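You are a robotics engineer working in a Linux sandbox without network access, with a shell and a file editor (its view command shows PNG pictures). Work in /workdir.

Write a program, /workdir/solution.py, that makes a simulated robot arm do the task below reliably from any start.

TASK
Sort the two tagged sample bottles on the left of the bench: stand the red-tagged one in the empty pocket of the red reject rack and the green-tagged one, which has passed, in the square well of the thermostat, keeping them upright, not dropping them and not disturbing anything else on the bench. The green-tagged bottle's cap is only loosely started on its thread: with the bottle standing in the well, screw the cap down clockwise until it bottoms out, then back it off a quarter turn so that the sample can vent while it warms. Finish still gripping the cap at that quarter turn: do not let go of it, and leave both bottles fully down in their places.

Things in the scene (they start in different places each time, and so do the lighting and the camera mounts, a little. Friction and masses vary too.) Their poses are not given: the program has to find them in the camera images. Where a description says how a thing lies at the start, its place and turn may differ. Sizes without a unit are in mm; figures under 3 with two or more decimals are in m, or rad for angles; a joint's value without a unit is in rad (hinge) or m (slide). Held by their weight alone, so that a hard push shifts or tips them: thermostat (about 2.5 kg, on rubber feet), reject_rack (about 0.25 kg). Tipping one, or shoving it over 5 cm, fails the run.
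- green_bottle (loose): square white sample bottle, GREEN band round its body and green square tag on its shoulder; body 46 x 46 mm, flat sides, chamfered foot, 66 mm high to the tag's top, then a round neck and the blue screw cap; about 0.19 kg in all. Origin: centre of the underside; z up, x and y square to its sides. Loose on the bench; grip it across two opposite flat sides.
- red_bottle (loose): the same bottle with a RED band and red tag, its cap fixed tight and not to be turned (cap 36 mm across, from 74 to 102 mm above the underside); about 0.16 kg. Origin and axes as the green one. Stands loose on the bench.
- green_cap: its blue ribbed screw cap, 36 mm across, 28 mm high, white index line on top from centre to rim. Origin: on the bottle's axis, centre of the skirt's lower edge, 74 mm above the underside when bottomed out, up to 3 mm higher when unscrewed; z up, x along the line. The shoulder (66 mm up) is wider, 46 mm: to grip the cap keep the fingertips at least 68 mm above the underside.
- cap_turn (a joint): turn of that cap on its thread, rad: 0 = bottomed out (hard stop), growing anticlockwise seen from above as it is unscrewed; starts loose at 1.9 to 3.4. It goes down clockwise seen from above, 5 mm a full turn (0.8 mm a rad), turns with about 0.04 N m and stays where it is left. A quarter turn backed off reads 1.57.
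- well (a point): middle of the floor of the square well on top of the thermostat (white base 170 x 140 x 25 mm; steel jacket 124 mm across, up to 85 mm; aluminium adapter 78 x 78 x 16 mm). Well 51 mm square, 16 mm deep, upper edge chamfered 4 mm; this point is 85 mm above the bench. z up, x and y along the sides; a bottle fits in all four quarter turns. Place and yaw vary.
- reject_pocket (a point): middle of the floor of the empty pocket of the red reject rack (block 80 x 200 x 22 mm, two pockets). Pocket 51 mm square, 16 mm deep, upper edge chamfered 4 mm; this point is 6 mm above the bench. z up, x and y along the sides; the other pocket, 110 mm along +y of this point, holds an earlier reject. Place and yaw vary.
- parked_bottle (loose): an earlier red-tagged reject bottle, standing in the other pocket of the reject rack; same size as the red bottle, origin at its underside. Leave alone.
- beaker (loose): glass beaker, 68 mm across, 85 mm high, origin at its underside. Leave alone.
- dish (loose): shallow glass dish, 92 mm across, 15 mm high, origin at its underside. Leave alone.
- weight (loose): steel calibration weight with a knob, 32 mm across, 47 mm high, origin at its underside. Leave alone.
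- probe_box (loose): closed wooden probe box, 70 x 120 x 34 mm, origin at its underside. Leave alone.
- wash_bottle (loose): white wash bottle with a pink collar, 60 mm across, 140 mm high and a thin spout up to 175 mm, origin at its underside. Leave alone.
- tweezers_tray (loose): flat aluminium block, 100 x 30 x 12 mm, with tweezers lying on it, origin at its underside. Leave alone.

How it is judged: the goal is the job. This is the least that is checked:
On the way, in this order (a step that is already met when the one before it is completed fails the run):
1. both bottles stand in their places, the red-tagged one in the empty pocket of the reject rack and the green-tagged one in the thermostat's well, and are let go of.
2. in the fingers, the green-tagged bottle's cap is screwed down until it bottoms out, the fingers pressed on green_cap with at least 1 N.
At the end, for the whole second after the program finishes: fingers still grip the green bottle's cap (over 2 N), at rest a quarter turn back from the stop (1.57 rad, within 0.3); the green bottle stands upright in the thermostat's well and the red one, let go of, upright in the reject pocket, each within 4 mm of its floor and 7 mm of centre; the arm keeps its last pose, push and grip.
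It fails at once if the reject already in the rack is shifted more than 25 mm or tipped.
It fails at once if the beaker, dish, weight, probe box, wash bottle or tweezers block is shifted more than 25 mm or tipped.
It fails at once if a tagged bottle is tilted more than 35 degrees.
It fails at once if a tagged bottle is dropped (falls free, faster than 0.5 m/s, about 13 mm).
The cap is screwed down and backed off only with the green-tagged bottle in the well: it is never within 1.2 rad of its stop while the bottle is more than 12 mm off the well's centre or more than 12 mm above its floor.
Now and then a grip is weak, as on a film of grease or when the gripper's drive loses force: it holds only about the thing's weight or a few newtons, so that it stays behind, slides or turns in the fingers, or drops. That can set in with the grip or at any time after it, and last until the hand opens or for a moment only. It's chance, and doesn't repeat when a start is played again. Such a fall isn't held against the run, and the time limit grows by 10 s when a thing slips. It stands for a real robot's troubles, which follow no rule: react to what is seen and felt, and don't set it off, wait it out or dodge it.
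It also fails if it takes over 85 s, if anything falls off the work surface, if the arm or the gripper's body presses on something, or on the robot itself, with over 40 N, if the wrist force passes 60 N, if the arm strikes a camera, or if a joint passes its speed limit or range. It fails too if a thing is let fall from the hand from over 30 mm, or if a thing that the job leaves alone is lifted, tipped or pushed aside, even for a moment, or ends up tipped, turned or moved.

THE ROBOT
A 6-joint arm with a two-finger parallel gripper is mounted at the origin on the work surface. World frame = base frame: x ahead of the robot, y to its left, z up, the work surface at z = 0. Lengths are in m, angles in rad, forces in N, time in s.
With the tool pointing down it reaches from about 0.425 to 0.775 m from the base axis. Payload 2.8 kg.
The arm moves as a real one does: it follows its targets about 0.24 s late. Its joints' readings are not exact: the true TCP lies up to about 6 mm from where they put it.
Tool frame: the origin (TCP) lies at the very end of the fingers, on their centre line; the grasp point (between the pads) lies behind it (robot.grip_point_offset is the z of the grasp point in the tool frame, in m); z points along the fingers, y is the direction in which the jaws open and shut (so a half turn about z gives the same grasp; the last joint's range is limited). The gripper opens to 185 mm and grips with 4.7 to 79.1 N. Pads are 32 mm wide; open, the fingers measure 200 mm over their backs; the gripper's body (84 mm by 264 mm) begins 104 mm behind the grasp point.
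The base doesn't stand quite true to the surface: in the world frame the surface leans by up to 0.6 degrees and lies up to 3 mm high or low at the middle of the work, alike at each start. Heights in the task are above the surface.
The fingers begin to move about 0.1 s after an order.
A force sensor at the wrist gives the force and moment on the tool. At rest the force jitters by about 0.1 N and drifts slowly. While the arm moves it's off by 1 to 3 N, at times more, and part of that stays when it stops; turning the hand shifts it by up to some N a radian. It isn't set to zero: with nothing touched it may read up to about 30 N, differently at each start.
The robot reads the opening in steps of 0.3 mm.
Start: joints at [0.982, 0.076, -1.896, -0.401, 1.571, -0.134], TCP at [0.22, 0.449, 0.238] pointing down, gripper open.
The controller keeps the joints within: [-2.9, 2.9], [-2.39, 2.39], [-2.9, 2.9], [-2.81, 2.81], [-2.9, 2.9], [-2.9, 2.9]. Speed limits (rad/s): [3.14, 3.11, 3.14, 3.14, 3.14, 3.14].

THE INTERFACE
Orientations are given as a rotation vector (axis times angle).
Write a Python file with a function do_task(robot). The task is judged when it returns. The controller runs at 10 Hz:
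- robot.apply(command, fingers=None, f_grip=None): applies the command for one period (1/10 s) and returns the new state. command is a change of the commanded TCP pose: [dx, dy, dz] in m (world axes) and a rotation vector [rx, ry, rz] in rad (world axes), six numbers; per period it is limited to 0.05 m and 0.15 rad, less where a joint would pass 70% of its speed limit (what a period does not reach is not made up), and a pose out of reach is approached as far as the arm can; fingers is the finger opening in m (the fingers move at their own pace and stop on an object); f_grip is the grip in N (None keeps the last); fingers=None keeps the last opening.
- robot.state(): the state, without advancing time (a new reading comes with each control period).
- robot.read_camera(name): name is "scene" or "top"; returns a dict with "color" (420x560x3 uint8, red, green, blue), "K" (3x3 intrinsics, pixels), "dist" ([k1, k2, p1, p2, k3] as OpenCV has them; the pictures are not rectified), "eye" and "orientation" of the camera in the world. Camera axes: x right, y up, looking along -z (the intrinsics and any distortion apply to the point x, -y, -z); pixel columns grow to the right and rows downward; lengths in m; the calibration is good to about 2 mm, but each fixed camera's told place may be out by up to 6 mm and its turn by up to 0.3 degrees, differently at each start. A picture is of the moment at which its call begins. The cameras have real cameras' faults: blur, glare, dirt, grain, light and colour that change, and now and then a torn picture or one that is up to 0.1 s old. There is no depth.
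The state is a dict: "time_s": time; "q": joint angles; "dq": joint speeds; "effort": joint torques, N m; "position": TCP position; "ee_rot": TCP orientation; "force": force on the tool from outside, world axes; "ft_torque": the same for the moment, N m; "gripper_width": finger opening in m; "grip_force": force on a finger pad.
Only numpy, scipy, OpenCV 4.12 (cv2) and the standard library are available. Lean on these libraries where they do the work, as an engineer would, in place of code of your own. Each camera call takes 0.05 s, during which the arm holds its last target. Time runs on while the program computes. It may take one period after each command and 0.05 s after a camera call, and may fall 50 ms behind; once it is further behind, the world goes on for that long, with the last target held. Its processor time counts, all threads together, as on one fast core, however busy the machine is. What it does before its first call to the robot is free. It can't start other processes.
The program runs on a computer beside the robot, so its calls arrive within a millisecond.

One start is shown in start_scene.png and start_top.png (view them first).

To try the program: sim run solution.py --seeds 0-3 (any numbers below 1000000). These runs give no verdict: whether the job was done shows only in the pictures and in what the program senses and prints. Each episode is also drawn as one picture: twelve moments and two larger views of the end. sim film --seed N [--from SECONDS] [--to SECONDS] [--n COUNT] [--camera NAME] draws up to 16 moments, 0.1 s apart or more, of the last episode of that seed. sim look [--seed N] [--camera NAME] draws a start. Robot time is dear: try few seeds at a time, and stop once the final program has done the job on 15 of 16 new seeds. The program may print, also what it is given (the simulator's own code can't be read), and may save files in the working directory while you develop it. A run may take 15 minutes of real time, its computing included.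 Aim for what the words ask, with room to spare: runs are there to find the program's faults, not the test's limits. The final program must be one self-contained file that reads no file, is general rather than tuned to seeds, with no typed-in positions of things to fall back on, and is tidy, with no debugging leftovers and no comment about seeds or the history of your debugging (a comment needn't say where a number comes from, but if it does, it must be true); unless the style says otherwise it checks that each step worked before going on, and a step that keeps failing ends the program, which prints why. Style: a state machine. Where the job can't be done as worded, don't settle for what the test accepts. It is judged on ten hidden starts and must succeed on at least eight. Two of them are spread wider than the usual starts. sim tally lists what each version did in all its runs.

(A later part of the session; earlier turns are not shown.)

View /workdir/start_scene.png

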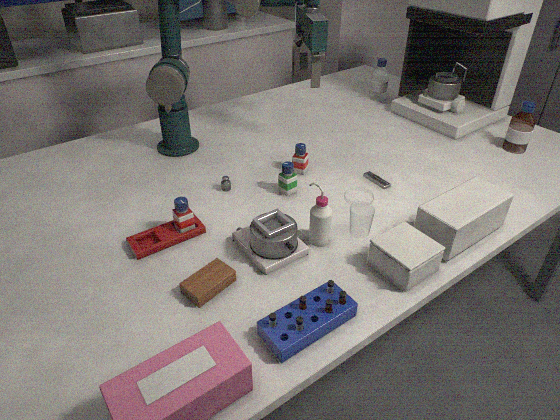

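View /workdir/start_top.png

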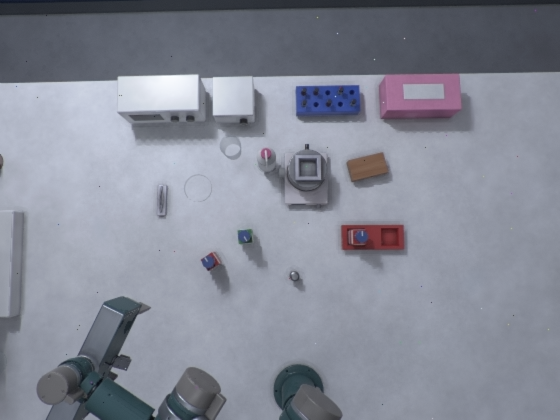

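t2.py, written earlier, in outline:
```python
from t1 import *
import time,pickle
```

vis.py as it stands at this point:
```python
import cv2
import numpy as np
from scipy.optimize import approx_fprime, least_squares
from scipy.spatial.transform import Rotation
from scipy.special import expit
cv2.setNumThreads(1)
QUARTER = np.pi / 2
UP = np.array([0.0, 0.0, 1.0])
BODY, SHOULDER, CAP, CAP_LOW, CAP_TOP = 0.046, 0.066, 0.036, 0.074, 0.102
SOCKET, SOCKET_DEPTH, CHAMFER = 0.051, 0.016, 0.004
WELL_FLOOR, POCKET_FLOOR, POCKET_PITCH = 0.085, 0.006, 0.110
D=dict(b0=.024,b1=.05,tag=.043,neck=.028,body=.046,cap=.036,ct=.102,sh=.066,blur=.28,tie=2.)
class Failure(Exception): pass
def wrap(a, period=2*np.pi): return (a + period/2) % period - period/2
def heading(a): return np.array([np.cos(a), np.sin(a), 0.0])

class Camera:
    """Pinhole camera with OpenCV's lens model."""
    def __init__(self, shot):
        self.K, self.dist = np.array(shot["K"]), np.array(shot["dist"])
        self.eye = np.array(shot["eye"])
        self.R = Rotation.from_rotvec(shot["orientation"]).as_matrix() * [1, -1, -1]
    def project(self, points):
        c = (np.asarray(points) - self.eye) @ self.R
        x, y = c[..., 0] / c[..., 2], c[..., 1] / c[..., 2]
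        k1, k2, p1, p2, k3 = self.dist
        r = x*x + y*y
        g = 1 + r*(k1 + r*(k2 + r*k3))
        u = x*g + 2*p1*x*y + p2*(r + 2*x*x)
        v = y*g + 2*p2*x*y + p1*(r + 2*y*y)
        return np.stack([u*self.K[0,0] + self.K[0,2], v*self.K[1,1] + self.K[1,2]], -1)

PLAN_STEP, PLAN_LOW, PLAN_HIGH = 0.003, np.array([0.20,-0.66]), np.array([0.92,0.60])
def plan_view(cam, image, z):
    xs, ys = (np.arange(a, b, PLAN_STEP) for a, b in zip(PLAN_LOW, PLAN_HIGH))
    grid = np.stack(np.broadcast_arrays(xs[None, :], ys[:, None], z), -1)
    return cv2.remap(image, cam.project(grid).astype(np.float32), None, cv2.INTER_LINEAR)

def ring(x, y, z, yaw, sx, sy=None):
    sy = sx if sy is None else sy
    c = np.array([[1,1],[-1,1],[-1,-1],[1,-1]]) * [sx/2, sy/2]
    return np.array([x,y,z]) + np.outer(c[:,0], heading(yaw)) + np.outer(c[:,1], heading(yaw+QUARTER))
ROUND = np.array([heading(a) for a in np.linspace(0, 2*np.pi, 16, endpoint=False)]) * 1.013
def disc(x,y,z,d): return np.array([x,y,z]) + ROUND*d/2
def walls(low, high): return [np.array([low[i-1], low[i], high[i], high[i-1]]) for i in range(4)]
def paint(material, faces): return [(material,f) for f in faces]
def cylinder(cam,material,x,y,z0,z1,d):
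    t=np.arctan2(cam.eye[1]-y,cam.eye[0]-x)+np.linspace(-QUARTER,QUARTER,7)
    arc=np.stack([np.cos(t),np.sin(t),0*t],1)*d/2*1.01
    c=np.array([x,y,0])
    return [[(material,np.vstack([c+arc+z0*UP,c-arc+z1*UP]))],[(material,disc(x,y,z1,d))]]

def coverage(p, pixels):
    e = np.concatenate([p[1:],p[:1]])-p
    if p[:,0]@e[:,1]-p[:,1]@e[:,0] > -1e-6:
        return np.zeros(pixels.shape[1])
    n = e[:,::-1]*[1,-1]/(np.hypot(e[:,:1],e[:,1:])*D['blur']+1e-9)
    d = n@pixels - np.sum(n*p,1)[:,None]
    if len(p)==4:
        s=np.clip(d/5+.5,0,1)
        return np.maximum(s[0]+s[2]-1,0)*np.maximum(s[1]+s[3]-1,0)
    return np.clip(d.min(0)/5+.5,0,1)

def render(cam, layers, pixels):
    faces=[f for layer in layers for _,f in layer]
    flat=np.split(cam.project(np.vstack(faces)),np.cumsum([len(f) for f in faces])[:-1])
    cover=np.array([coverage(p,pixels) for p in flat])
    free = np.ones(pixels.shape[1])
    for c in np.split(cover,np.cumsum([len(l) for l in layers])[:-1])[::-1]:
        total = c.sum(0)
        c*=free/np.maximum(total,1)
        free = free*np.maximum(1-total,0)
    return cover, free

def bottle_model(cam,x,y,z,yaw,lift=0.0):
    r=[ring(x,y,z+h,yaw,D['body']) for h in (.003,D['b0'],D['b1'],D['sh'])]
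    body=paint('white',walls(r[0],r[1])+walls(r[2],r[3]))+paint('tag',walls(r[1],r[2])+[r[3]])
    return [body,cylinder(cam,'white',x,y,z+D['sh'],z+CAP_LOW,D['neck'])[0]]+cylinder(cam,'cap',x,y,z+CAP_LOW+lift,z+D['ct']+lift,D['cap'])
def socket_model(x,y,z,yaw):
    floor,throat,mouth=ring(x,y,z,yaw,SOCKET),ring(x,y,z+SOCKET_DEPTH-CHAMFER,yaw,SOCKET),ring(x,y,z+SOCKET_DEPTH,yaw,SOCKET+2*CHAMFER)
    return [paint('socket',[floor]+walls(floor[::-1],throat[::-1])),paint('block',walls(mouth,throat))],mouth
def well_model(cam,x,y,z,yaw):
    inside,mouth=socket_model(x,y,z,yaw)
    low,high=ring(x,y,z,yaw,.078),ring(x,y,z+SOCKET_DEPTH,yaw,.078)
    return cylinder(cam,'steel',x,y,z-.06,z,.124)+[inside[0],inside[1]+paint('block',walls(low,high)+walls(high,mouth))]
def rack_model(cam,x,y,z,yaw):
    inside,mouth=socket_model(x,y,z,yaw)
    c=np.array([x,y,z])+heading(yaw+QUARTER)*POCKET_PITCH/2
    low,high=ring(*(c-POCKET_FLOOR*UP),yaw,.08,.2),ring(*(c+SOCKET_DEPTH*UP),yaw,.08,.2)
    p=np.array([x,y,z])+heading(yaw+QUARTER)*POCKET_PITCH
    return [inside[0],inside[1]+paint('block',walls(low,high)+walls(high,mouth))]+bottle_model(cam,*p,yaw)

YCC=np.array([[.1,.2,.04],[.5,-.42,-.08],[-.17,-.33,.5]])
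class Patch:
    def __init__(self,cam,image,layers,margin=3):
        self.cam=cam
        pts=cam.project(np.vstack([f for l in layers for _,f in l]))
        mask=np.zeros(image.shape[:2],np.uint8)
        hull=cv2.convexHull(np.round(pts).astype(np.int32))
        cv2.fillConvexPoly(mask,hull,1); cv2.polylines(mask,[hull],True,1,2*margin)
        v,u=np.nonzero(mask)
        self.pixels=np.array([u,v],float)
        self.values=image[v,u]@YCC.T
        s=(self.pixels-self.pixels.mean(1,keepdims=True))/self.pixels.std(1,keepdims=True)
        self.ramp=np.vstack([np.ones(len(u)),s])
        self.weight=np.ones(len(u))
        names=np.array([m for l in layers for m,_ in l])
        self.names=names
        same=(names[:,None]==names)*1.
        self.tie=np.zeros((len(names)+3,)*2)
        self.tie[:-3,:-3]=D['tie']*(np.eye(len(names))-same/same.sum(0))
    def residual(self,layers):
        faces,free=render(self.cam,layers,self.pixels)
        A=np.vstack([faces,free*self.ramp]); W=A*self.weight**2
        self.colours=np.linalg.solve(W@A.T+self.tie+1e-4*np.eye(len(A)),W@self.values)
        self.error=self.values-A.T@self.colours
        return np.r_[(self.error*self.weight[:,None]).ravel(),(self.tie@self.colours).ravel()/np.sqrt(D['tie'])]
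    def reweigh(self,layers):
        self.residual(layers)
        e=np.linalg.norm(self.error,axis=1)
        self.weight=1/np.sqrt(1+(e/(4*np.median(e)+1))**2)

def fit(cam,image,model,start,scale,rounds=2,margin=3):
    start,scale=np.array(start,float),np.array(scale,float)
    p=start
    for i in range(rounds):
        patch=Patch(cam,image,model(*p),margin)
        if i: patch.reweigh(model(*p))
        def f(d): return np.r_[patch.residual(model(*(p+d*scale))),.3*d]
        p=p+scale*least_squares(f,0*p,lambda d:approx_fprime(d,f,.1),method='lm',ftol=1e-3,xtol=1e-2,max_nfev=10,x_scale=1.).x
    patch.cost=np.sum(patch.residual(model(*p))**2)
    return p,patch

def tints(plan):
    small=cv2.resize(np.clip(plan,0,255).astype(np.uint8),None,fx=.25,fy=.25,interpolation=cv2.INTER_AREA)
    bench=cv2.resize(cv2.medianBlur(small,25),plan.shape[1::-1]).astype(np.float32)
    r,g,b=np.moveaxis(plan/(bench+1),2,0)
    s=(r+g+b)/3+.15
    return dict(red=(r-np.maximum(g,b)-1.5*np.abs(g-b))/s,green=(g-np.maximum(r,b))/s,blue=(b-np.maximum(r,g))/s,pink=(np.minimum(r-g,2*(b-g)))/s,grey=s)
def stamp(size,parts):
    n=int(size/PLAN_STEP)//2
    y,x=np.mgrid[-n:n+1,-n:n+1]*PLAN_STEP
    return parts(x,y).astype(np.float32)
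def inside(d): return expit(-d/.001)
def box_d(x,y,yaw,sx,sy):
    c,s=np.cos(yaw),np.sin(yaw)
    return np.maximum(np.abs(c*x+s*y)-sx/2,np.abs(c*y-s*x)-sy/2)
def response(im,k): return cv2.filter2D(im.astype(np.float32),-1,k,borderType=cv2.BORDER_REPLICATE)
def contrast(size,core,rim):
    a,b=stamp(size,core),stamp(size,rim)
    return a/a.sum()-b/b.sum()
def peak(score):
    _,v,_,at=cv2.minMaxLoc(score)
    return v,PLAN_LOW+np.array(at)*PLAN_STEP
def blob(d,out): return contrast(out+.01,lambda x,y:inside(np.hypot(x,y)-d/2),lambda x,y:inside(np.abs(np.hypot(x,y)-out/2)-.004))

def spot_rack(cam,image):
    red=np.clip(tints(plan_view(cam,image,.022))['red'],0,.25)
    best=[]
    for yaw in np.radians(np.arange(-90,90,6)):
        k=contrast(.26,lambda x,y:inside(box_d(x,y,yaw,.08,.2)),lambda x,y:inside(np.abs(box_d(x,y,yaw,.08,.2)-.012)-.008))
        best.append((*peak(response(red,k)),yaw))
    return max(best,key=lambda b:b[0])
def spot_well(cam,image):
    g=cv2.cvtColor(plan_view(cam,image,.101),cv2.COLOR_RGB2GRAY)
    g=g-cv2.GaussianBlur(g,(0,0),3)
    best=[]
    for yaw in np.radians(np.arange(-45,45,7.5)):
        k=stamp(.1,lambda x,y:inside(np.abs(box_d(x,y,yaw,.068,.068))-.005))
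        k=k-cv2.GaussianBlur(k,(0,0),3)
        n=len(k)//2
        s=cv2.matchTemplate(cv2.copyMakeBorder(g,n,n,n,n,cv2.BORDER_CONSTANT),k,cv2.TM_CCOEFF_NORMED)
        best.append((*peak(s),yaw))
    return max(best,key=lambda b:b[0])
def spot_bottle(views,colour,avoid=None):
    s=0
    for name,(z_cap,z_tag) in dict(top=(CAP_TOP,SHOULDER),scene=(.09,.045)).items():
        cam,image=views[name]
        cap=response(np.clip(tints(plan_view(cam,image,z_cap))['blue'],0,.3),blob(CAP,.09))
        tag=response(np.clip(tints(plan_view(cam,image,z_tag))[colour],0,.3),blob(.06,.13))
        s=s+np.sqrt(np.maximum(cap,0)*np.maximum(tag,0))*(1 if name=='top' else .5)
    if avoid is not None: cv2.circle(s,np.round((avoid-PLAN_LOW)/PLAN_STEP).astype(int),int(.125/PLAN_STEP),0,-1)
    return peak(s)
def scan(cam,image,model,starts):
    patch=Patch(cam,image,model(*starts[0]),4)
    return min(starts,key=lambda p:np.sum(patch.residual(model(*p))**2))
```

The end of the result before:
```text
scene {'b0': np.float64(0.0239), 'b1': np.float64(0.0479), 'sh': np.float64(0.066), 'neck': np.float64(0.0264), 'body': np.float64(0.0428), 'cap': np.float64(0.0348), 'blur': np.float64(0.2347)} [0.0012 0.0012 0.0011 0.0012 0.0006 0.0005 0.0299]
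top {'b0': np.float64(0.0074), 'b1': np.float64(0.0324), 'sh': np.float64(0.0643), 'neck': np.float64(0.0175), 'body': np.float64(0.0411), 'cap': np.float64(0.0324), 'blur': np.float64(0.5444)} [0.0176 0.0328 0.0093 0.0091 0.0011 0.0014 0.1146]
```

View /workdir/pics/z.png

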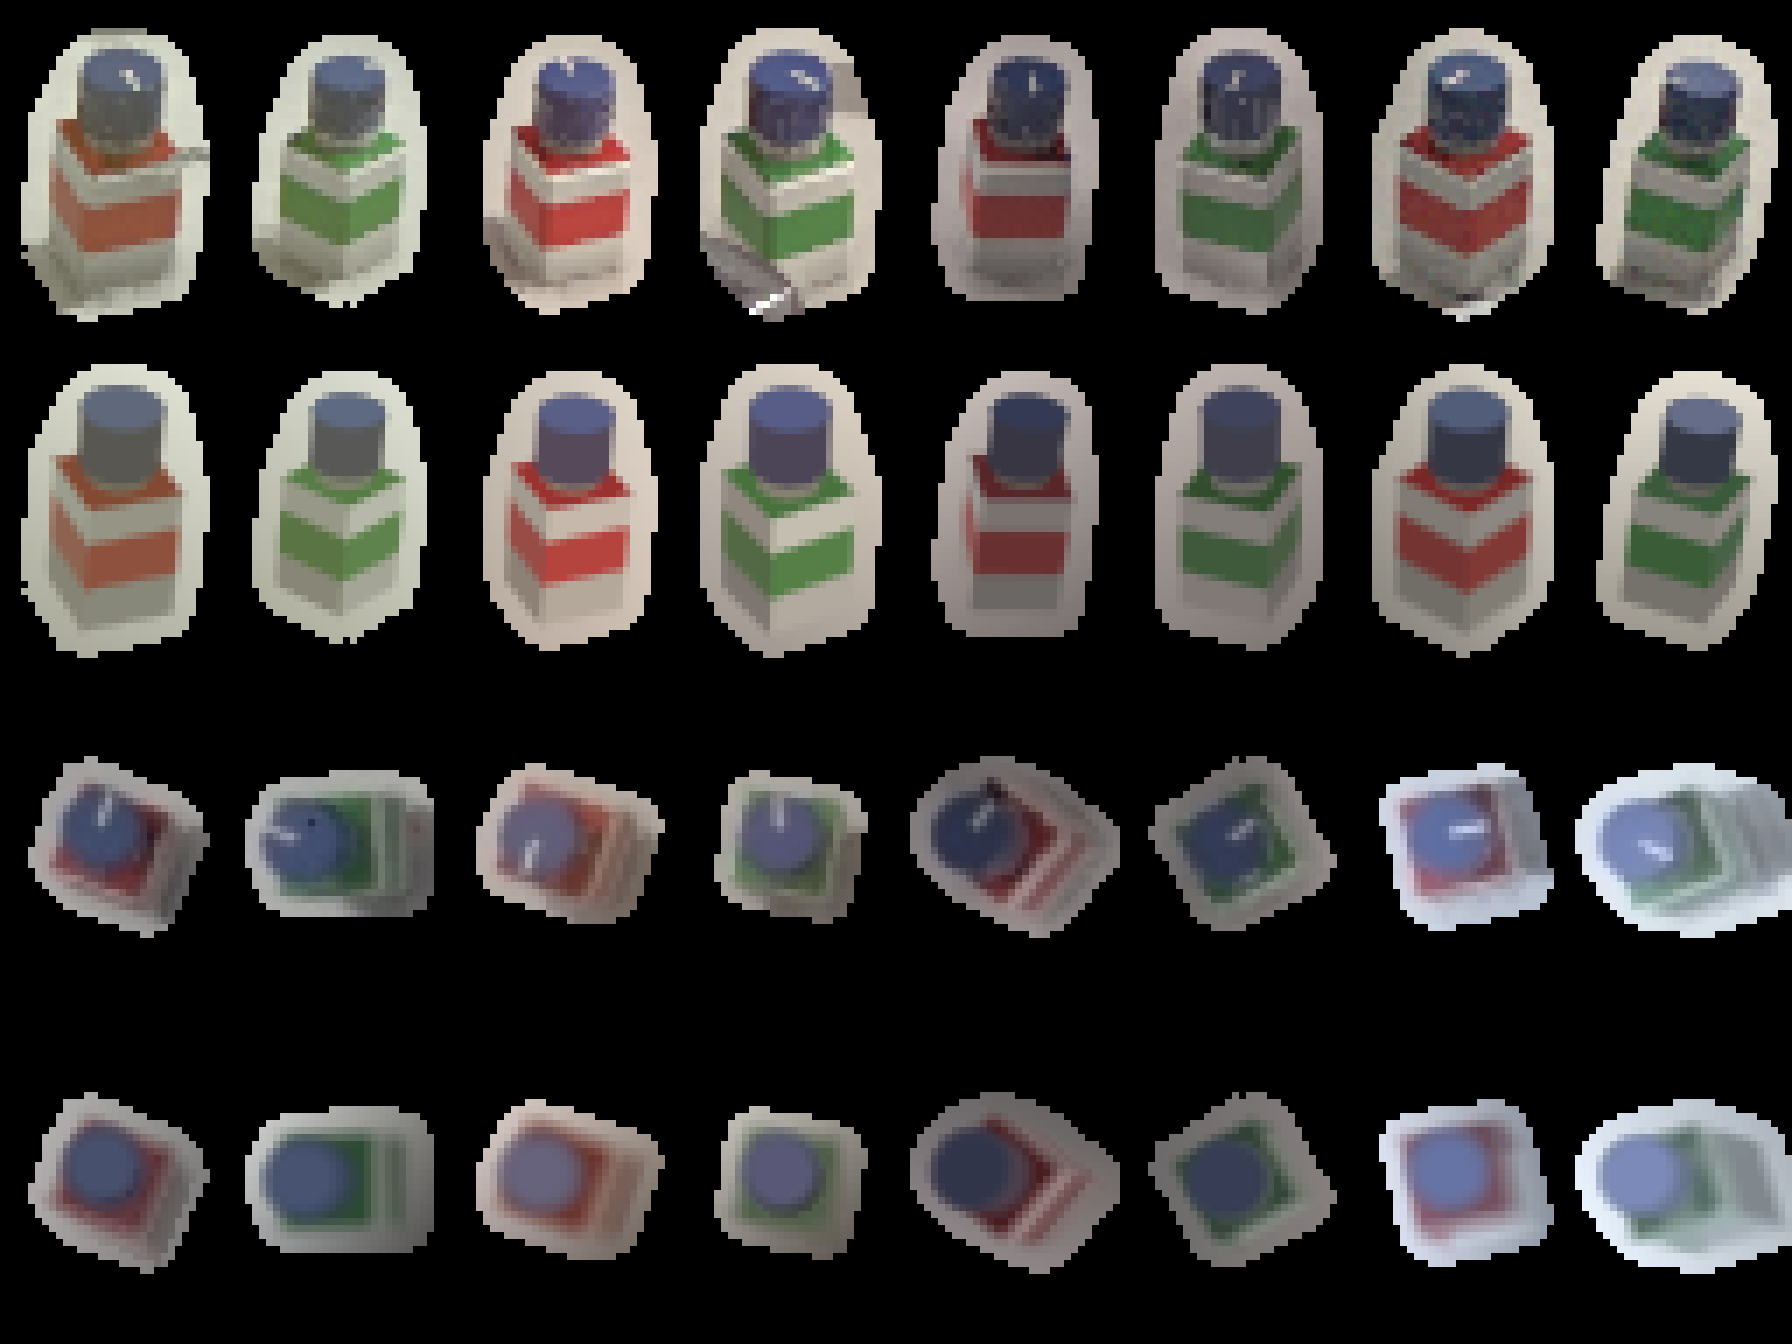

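```bash
cd /workdir; export OMP_NUM_THREADS=1 OPENBLAS_NUM_THREADS=1; python3 - <<'E'
s=open('vis.py').read()
s=s.replace("b1=.05,tag=.043,neck=.028,body=.046,cap=.036","b1=.048,neck=.027,body=.043,cap=.035").replace("blur=.28","blur=.3")
s+='''
import copy
def moved(cam,d):
    c=copy.copy(cam); c.eye=cam.eye+d[:3]; c.R=Rotation.from_rotvec(d[3:]).as_matrix()@cam.R
    return c
def adjust(cams,seen,plane0=np.zeros(3),psig=(.002,.006,.006)):
    # seen: {name:{thing:(x,y,z)}}
    things=list(seen['top']); P0=np.array([seen['top'][t] for t in things])
    pix={n:cams[n].project(np.array([seen[n][t] for t in things])) for n in cams}
    sig=np.array([.003]*3+[.0022]*3)
    def un(v):
        P=P0+np.c_[v[15:].reshape(-1,2)*.001,np.zeros(len(P0))]
        pl=plane0+v[12:15]*psig
        P[:,2]+=pl[0]+pl[1]*(P[:,0]-.55)+pl[2]*P[:,1]
        return {n:moved(cams[n],v[6*i:6*i+6]*sig) for i,n in enumerate(cams)},P,pl
    def f(v):
        c,P,_=un(v)
        return np.r_[np.ravel([(c[n].project(P)-pix[n])/.25 for n in c]),v[:15]]
    r=least_squares(f,np.zeros(15+2*len(P0)))
    return (*un(r.x),r.fun[:-15]*.25)
def survey(V):
    c,im=V['top']
    r=spot_rack(c,im); w=spot_well(c,im)
    a=spot_bottle(V,'red',r[1]);b=spot_bottle(V,'green',r[1])
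    res={'top':{},'scene':{}};off=np.zeros(3)
    for name,M,xy,z,yaws in [('rack',rack_model,r[1]-.055*heading(r[2]+QUARTER)[:2],.006,[r[2]]),('red',bottle_model,a[1],0,np.arange(6)*QUARTER/6),('green',lambda *a:bottle_model(*a,.002),b[1],0,np.arange(6)*QUARTER/6),('well',well_model,w[1],.085,[w[2]])]:
        for n in ('top','scene'):
            c,im=V[n]; m=lambda x,y,yaw:M(c,x,y,z,yaw)
            if n=='top': st=scan(c,im,m,[(*xy,y) for y in yaws])
            else:
                v=p-c.eye;v[2]=0;v/=np.linalg.norm(v);h=np.cross(UP,v)
                st=scan(c,im,m,[p+off+v*dx+h*dy for dx in (0,-.007,.007,-.014,.014) for dy in (0,-.005,.005,-.01,.01)])
            p,pa=fit(c,im,m,st,[.001,.001,.02]); res[n][name]=p
        off=np.mean([res['scene'][k]-res['top'][k] for k in res['top']],0)*[1,1,0]
    return res
ZS=dict(rack=.02,red=.066,green=.066,well=.101)
def bundle(V,res,**k):
    return adjust({n:V[n][0] for n in V},{n:{t:np.r_[p[:2],ZS[t]] for t,p in res[n].items()} for n in res},**k)
'''
open('vis.py','w').write(s)
E
cat > t4.py <<'E'
from t2 import *
np.set_printoptions(suppress=True,linewidth=170)
pl=[];R={}
for s in range(14):
    V=load(s);t=time.process_time();res=survey(V);R[s]=res
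    c,P,p,e=bundle(V,res);pl.append(p)
    print(s,'t%.1f'%(time.process_time()-t),'dyaw',np.round([57.3*wrap(res['scene'][k][2]-res['top'][k][2],QUARTER) for k in res['top']],1),'pl',(p*1e3).round(1),'e',np.abs(e).max().round(2),'shift',((P[:,:2]-[q[:2] for q in res['top'].values()]).mean(0)*1e3).round(1), ((np.array([res['scene'][k][:2]-res['top'][k][:2] for k in res['top']]))*1e3).round(0).ravel())
print(np.mean(pl,0),np.std(pl,0));pickle.dump(R,open('data/R.pkl','wb'))
E
python3 t4.py
```

```text
0 t2.9 dyaw [0.3 2.5 1.2 0.7] pl [-0.  -6.9  5.4] e 0.4 shift [-1.9 -2.1] [-10.  -2. -14.   5. -15.   7.  -7.  -3.]
1 t2.5 dyaw [ 0.3  0.7 -0.8 -0.1] pl [-1.8  1.3  5.6] e 0.19 shift [ 4.8 -6.3] [ 16. -16.  11. -14.  15. -16.  14. -14.]
2 t2.2 dyaw [ 0.2  0.1  2.8 -0.4] pl [0.2 0.7 4.7] e 0.07 shift [-1.6  0.3] [ 1.  0. -5.  1. -6.  2. -2.  0.]
3 t2.2 dyaw [-0.1  1.  -0.5  0.2] pl [-1.  -5.2  0.9] e 0.32 shift [1.3 0.8] [ 8.  0.  6. -4.  8. -2.  9. -4.]
4 t2.8 dyaw [ 0.4  0.9  2.4 -0.2] pl [-0.5 -2.8  7.1] e 0.28 shift [ 1.7 -1.9] [ 2. -4. -7.  7. -4.  1.  2. -1.]
5 t2.4 dyaw [0.4 0.7 3.2 0.6] pl [-0.8 -3.3  5. ] e 0.18 shift [ 2.4 -3.1] [ 8. -8.  3. -6.  1. -5.  6. -6.]
6 t2.3 dyaw [ 0.2  1.9 -2.3 -0. ] pl [-0.7 -2.   2.4] e 0.12 shift [ 3.1 -0.3] [ 8. -2.  6. -1.  6. -0.  8. -1.]
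7 t2.6 dyaw [-0.2 -1.  -0.1 -0.1] pl [-0.5 -5.1  1.1] e 0.25 shift [2.  0.3] [1. 3. 2. 7. 2. 6. 4. 1.]
8 t2.7 dyaw [ 0.4 -0.2 -2.8  1.7] pl [-1.8 -5.1 -0.8] e 0.47 shift [6.2 0.2] [ 18.  -4.  19. -11.  19.  -9.  22.  -4.]
9 t2.6 dyaw [ 0.8 -0.9  4.2  1.3] pl [-0.2 -5.   6. ] e 0.29 shift [-2.4 -1.7] [ -3.  -2.  -9.   1. -12.   4.  -4.  -4.]
10 t2.6 dyaw [ 0.4  2.6  1.8 -0.4] pl [-0.7 -0.9  5.4] e 0.2 shift [3.  1.4] [9. 2. 4. 5. 6. 3. 9. 2.]
11 t2.5 dyaw [-0.5  0.6  0.1  1.6] pl [ -1.6 -10.9   4.5] e 0.46 shift [ 3.7 -3. ] [ 6. -8.  5. -7.  6. -7. 13. -8.]
12 t2.6 dyaw [ 0.2  0.8  0.5 -0.3] pl [-1.7 -0.1  2.6] e 0.07 shift [ 4.3 -3.9] [ 17. -11.  16. -14.  15. -15.  15. -12.]
13 t2.4 dyaw [ 0.1  1.4  3.3 -1. ] pl [-0.7 -1.   1.6] e 0.51 shift [-1.  -2.7] [  3.  -5.   2.  -6.   2.  -8.   3. -10.]
[-0.00083965 -0.00332624  0.0036767 ] [0.000627   0.00321217 0.00224839]
```

```bash
cd /workdir; cat vis.py > exp.py; cat >> exp.py <<'E'
import pickle
def do_task(robot):
    L=[];S=[]
    def snap(tag,n=3):
        fr={k:[robot.read_camera(k) for _ in range(n)] for k in ('scene','top')}
        S.append((tag,robot.state(),fr))
        return {k:(Camera(fr[k][0]),np.median([f['color'] for f in fr[k]],0).astype(np.float32)) for k in fr}
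    V=snap('start',5); res=survey(V); cams,P,pl,_=bundle(V,res); P=dict(zip(res['top'],P))
    s=robot.state(); cmd=np.r_[s['position'],1.116]; tag=['']
    def step(t=None,**k):
        t=cmd.copy() if t is None else t
        d=t-cmd; s=robot.apply([*d[:3],0,0,d[3]],**k); cmd[:]=t; L.append((tag[0],cmd.copy(),s)); return s
    def wait(n,**k):
        for _ in range(n): s=step(**k)
        return s
    def move(t,v=.25,w=1.,**k):
        a=cmd.copy();t=np.array(t);n=int(max(np.linalg.norm((t-a)[:3])/v,abs(t[3]-a[3])/w)*15)+3
        for i in range(1,n+1):
            u=i/n; step(a+(t-a)*u*u*(3-2*u),**k)
    def down(zmin,v,lim=4):
        f0=wait(3)['force']
        while cmd[2]>zmin:
            s=step(cmd-[0,0,v/10,0])
            if s['force'][2]-f0[2]>lim: break
        wait(6)
    try:
      for col,tg,zf in(('red','rack',.006),('green','well',.085)):
        p=P[col]; yaw=wrap(res['scene'][col][2],QUARTER)
        tag[0]='go'; move([*cmd[:2],.24,cmd[3]]); move([*p[:2],.24,yaw],fingers=.085); move([*p[:2],.12,yaw]); wait(5); snap('hover')
        tag[0]='desc'; move([*p[:2],.036,yaw],v=.08); wait(5); snap('around')
        tag[0]='close'; wait(12,fingers=.03,f_grip=25); snap('gripped')
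        tag[0]='lift'; move([*p[:2],.06,yaw],v=.1); wait(6); snap('lifted'); move([*p[:2],.24,yaw])
        t=P[tg]; yaw=wrap(res['top'][tg][2],QUARTER)
        tag[0]='carry'; move([*t[:2],.24,yaw]); move([*t[:2],zf+.036+.026,yaw],v=.15); wait(5); snap('over')
        tag[0]='insert'; down(zf+.036-.008,.008); snap('in')
        tag[0]='open'; wait(8,fingers=.07); snap('open'); move([*t[:2],zf+.12,yaw],v=.1); wait(4); snap('above')
      tag[0]='cap'; move([*t[:2],zf+.12,yaw+1.57]); wait(4); snap('above2'); move([*t[:2],zf+.078,yaw+1.57],v=.08); wait(4); snap('caparound')
      tag[0]='capclose'; wait(12,fingers=.02,f_grip=15); snap('capgrip')
      tag[0]='screw'; s0=wait(1)
      for i in range(80):
        s=step(cmd-[0,0,.05*.0008,.05])
        if i%16==15: snap('screw',1)
        if abs(s['ft_torque'][2]-s0['ft_torque'][2])>.2 or np.linalg.norm(s['force']-s0['force'])>20: break
      wait(6); snap('stop'); tag[0]='back'
      for i in range(34): step(cmd+[0,0,.05*.0008,.05])
      wait(6); snap('end')
    finally:
      pickle.dump((L,S,res,P,pl),open('data/exp.pkl','wb'))
E
sim run exp.py --seeds 2; cp data/exp.pkl data/exp2.pkl; ls pics
```

```text
seed 2: stopped at 73.03 s: the program stopped with an error, or used up its computing time (73.03 s, 1.83 s of it while the program computed)
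  peaks (forces smoothed over 0.04 s; joint_speed as a share of its limit): {'wrist_N': 22.05, 'joint_speed': 0.28}
  printed:
    Traceback (most recent call last):
      File "/workdir/exp.py", line 272, in do_task
        pickle.dump((L,S,res,P,pl),open('data/exp.pkl','wb'))
        ~~~~~~~~~~~^^^^^^^^^^^^^^^^^^^^^^^^^^^^^^^^^^^^^^^^^^
    OSError: [Errno 27] File too large
seed 2 drawn, picture: /workdir/pics/film_15_2.png
1 run
all_scene.png
all_top.png
film_15_2.png
z.png
z2.png
```

View /workdir/pics/film_15_2.png

```bash
cd /workdir; ls -la data/exp.pkl; python3 - <<'E'
import pickle
u=pickle._Unpickler(open('data/exp.pkl','rb'))
try: u.load()
except Exception as e: print(repr(e))
ms=u.metastack; print([len(m) for m in ms],len(u.stack))
L=ms[1][0]; print(len(L)); 
S=ms[2] if len(ms)>2 else None
print([x[0] for x in S if isinstance(x,tuple)])
pickle.dump((L,[x for x in S if isinstance(x,tuple)]),open('data/exp2.pkl','wb'))
E
```

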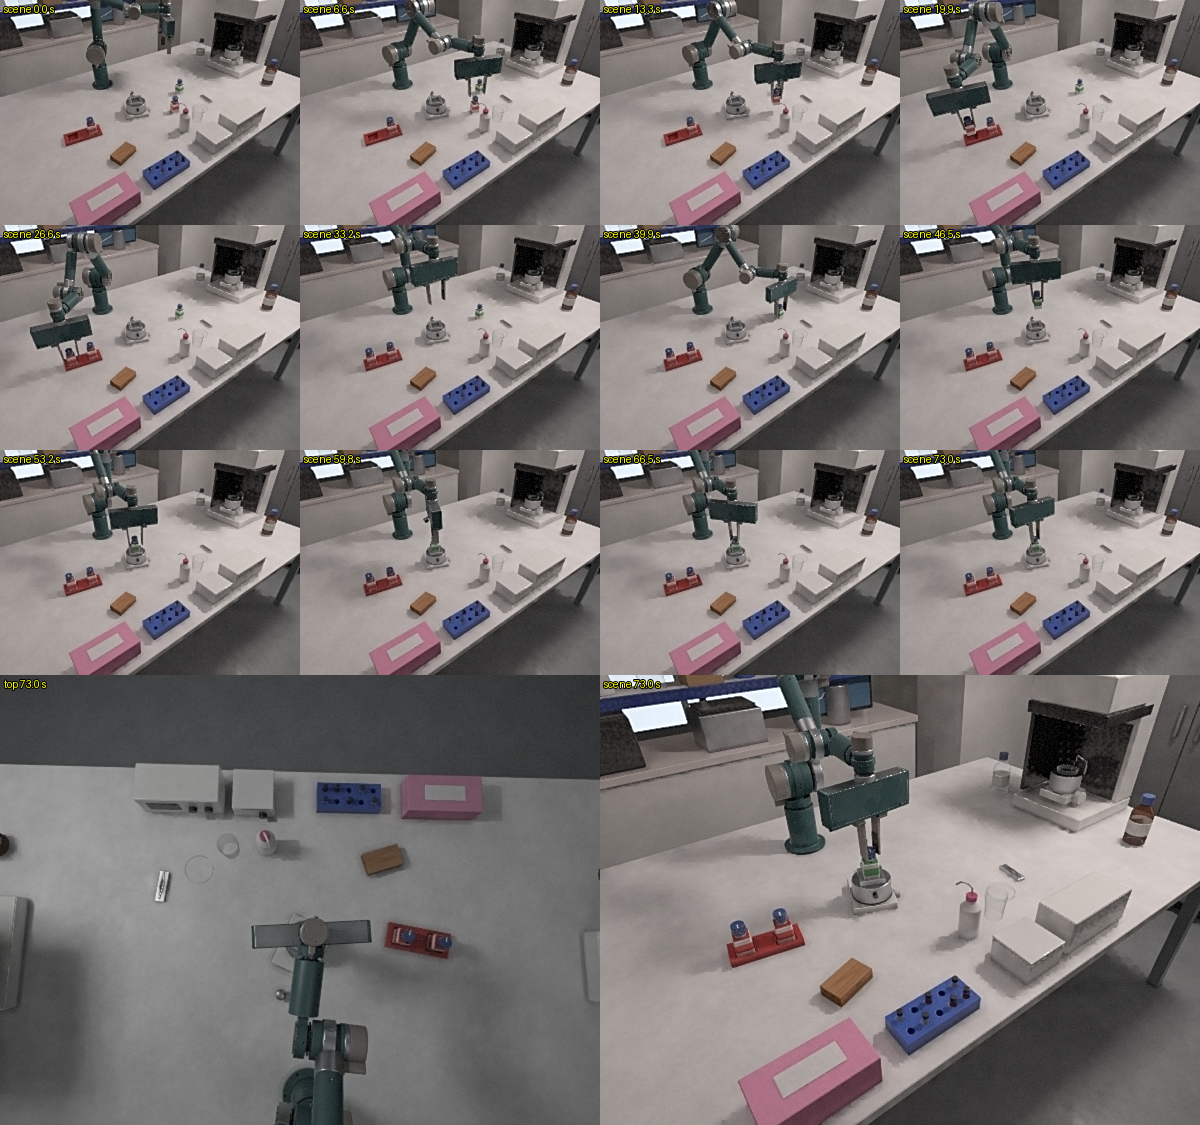

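```text
-rw-r--r-- 1 agent agent 67108864 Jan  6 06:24 data/exp.pkl
EOFError()
[0, 2, 18, 2, 1, 2] 5
641
['start', 'hover', 'around', 'gripped', 'lifted', 'over', 'in', 'open', 'above', 'hover', 'around', 'gripped', 'lifted', 'over', 'in']
```

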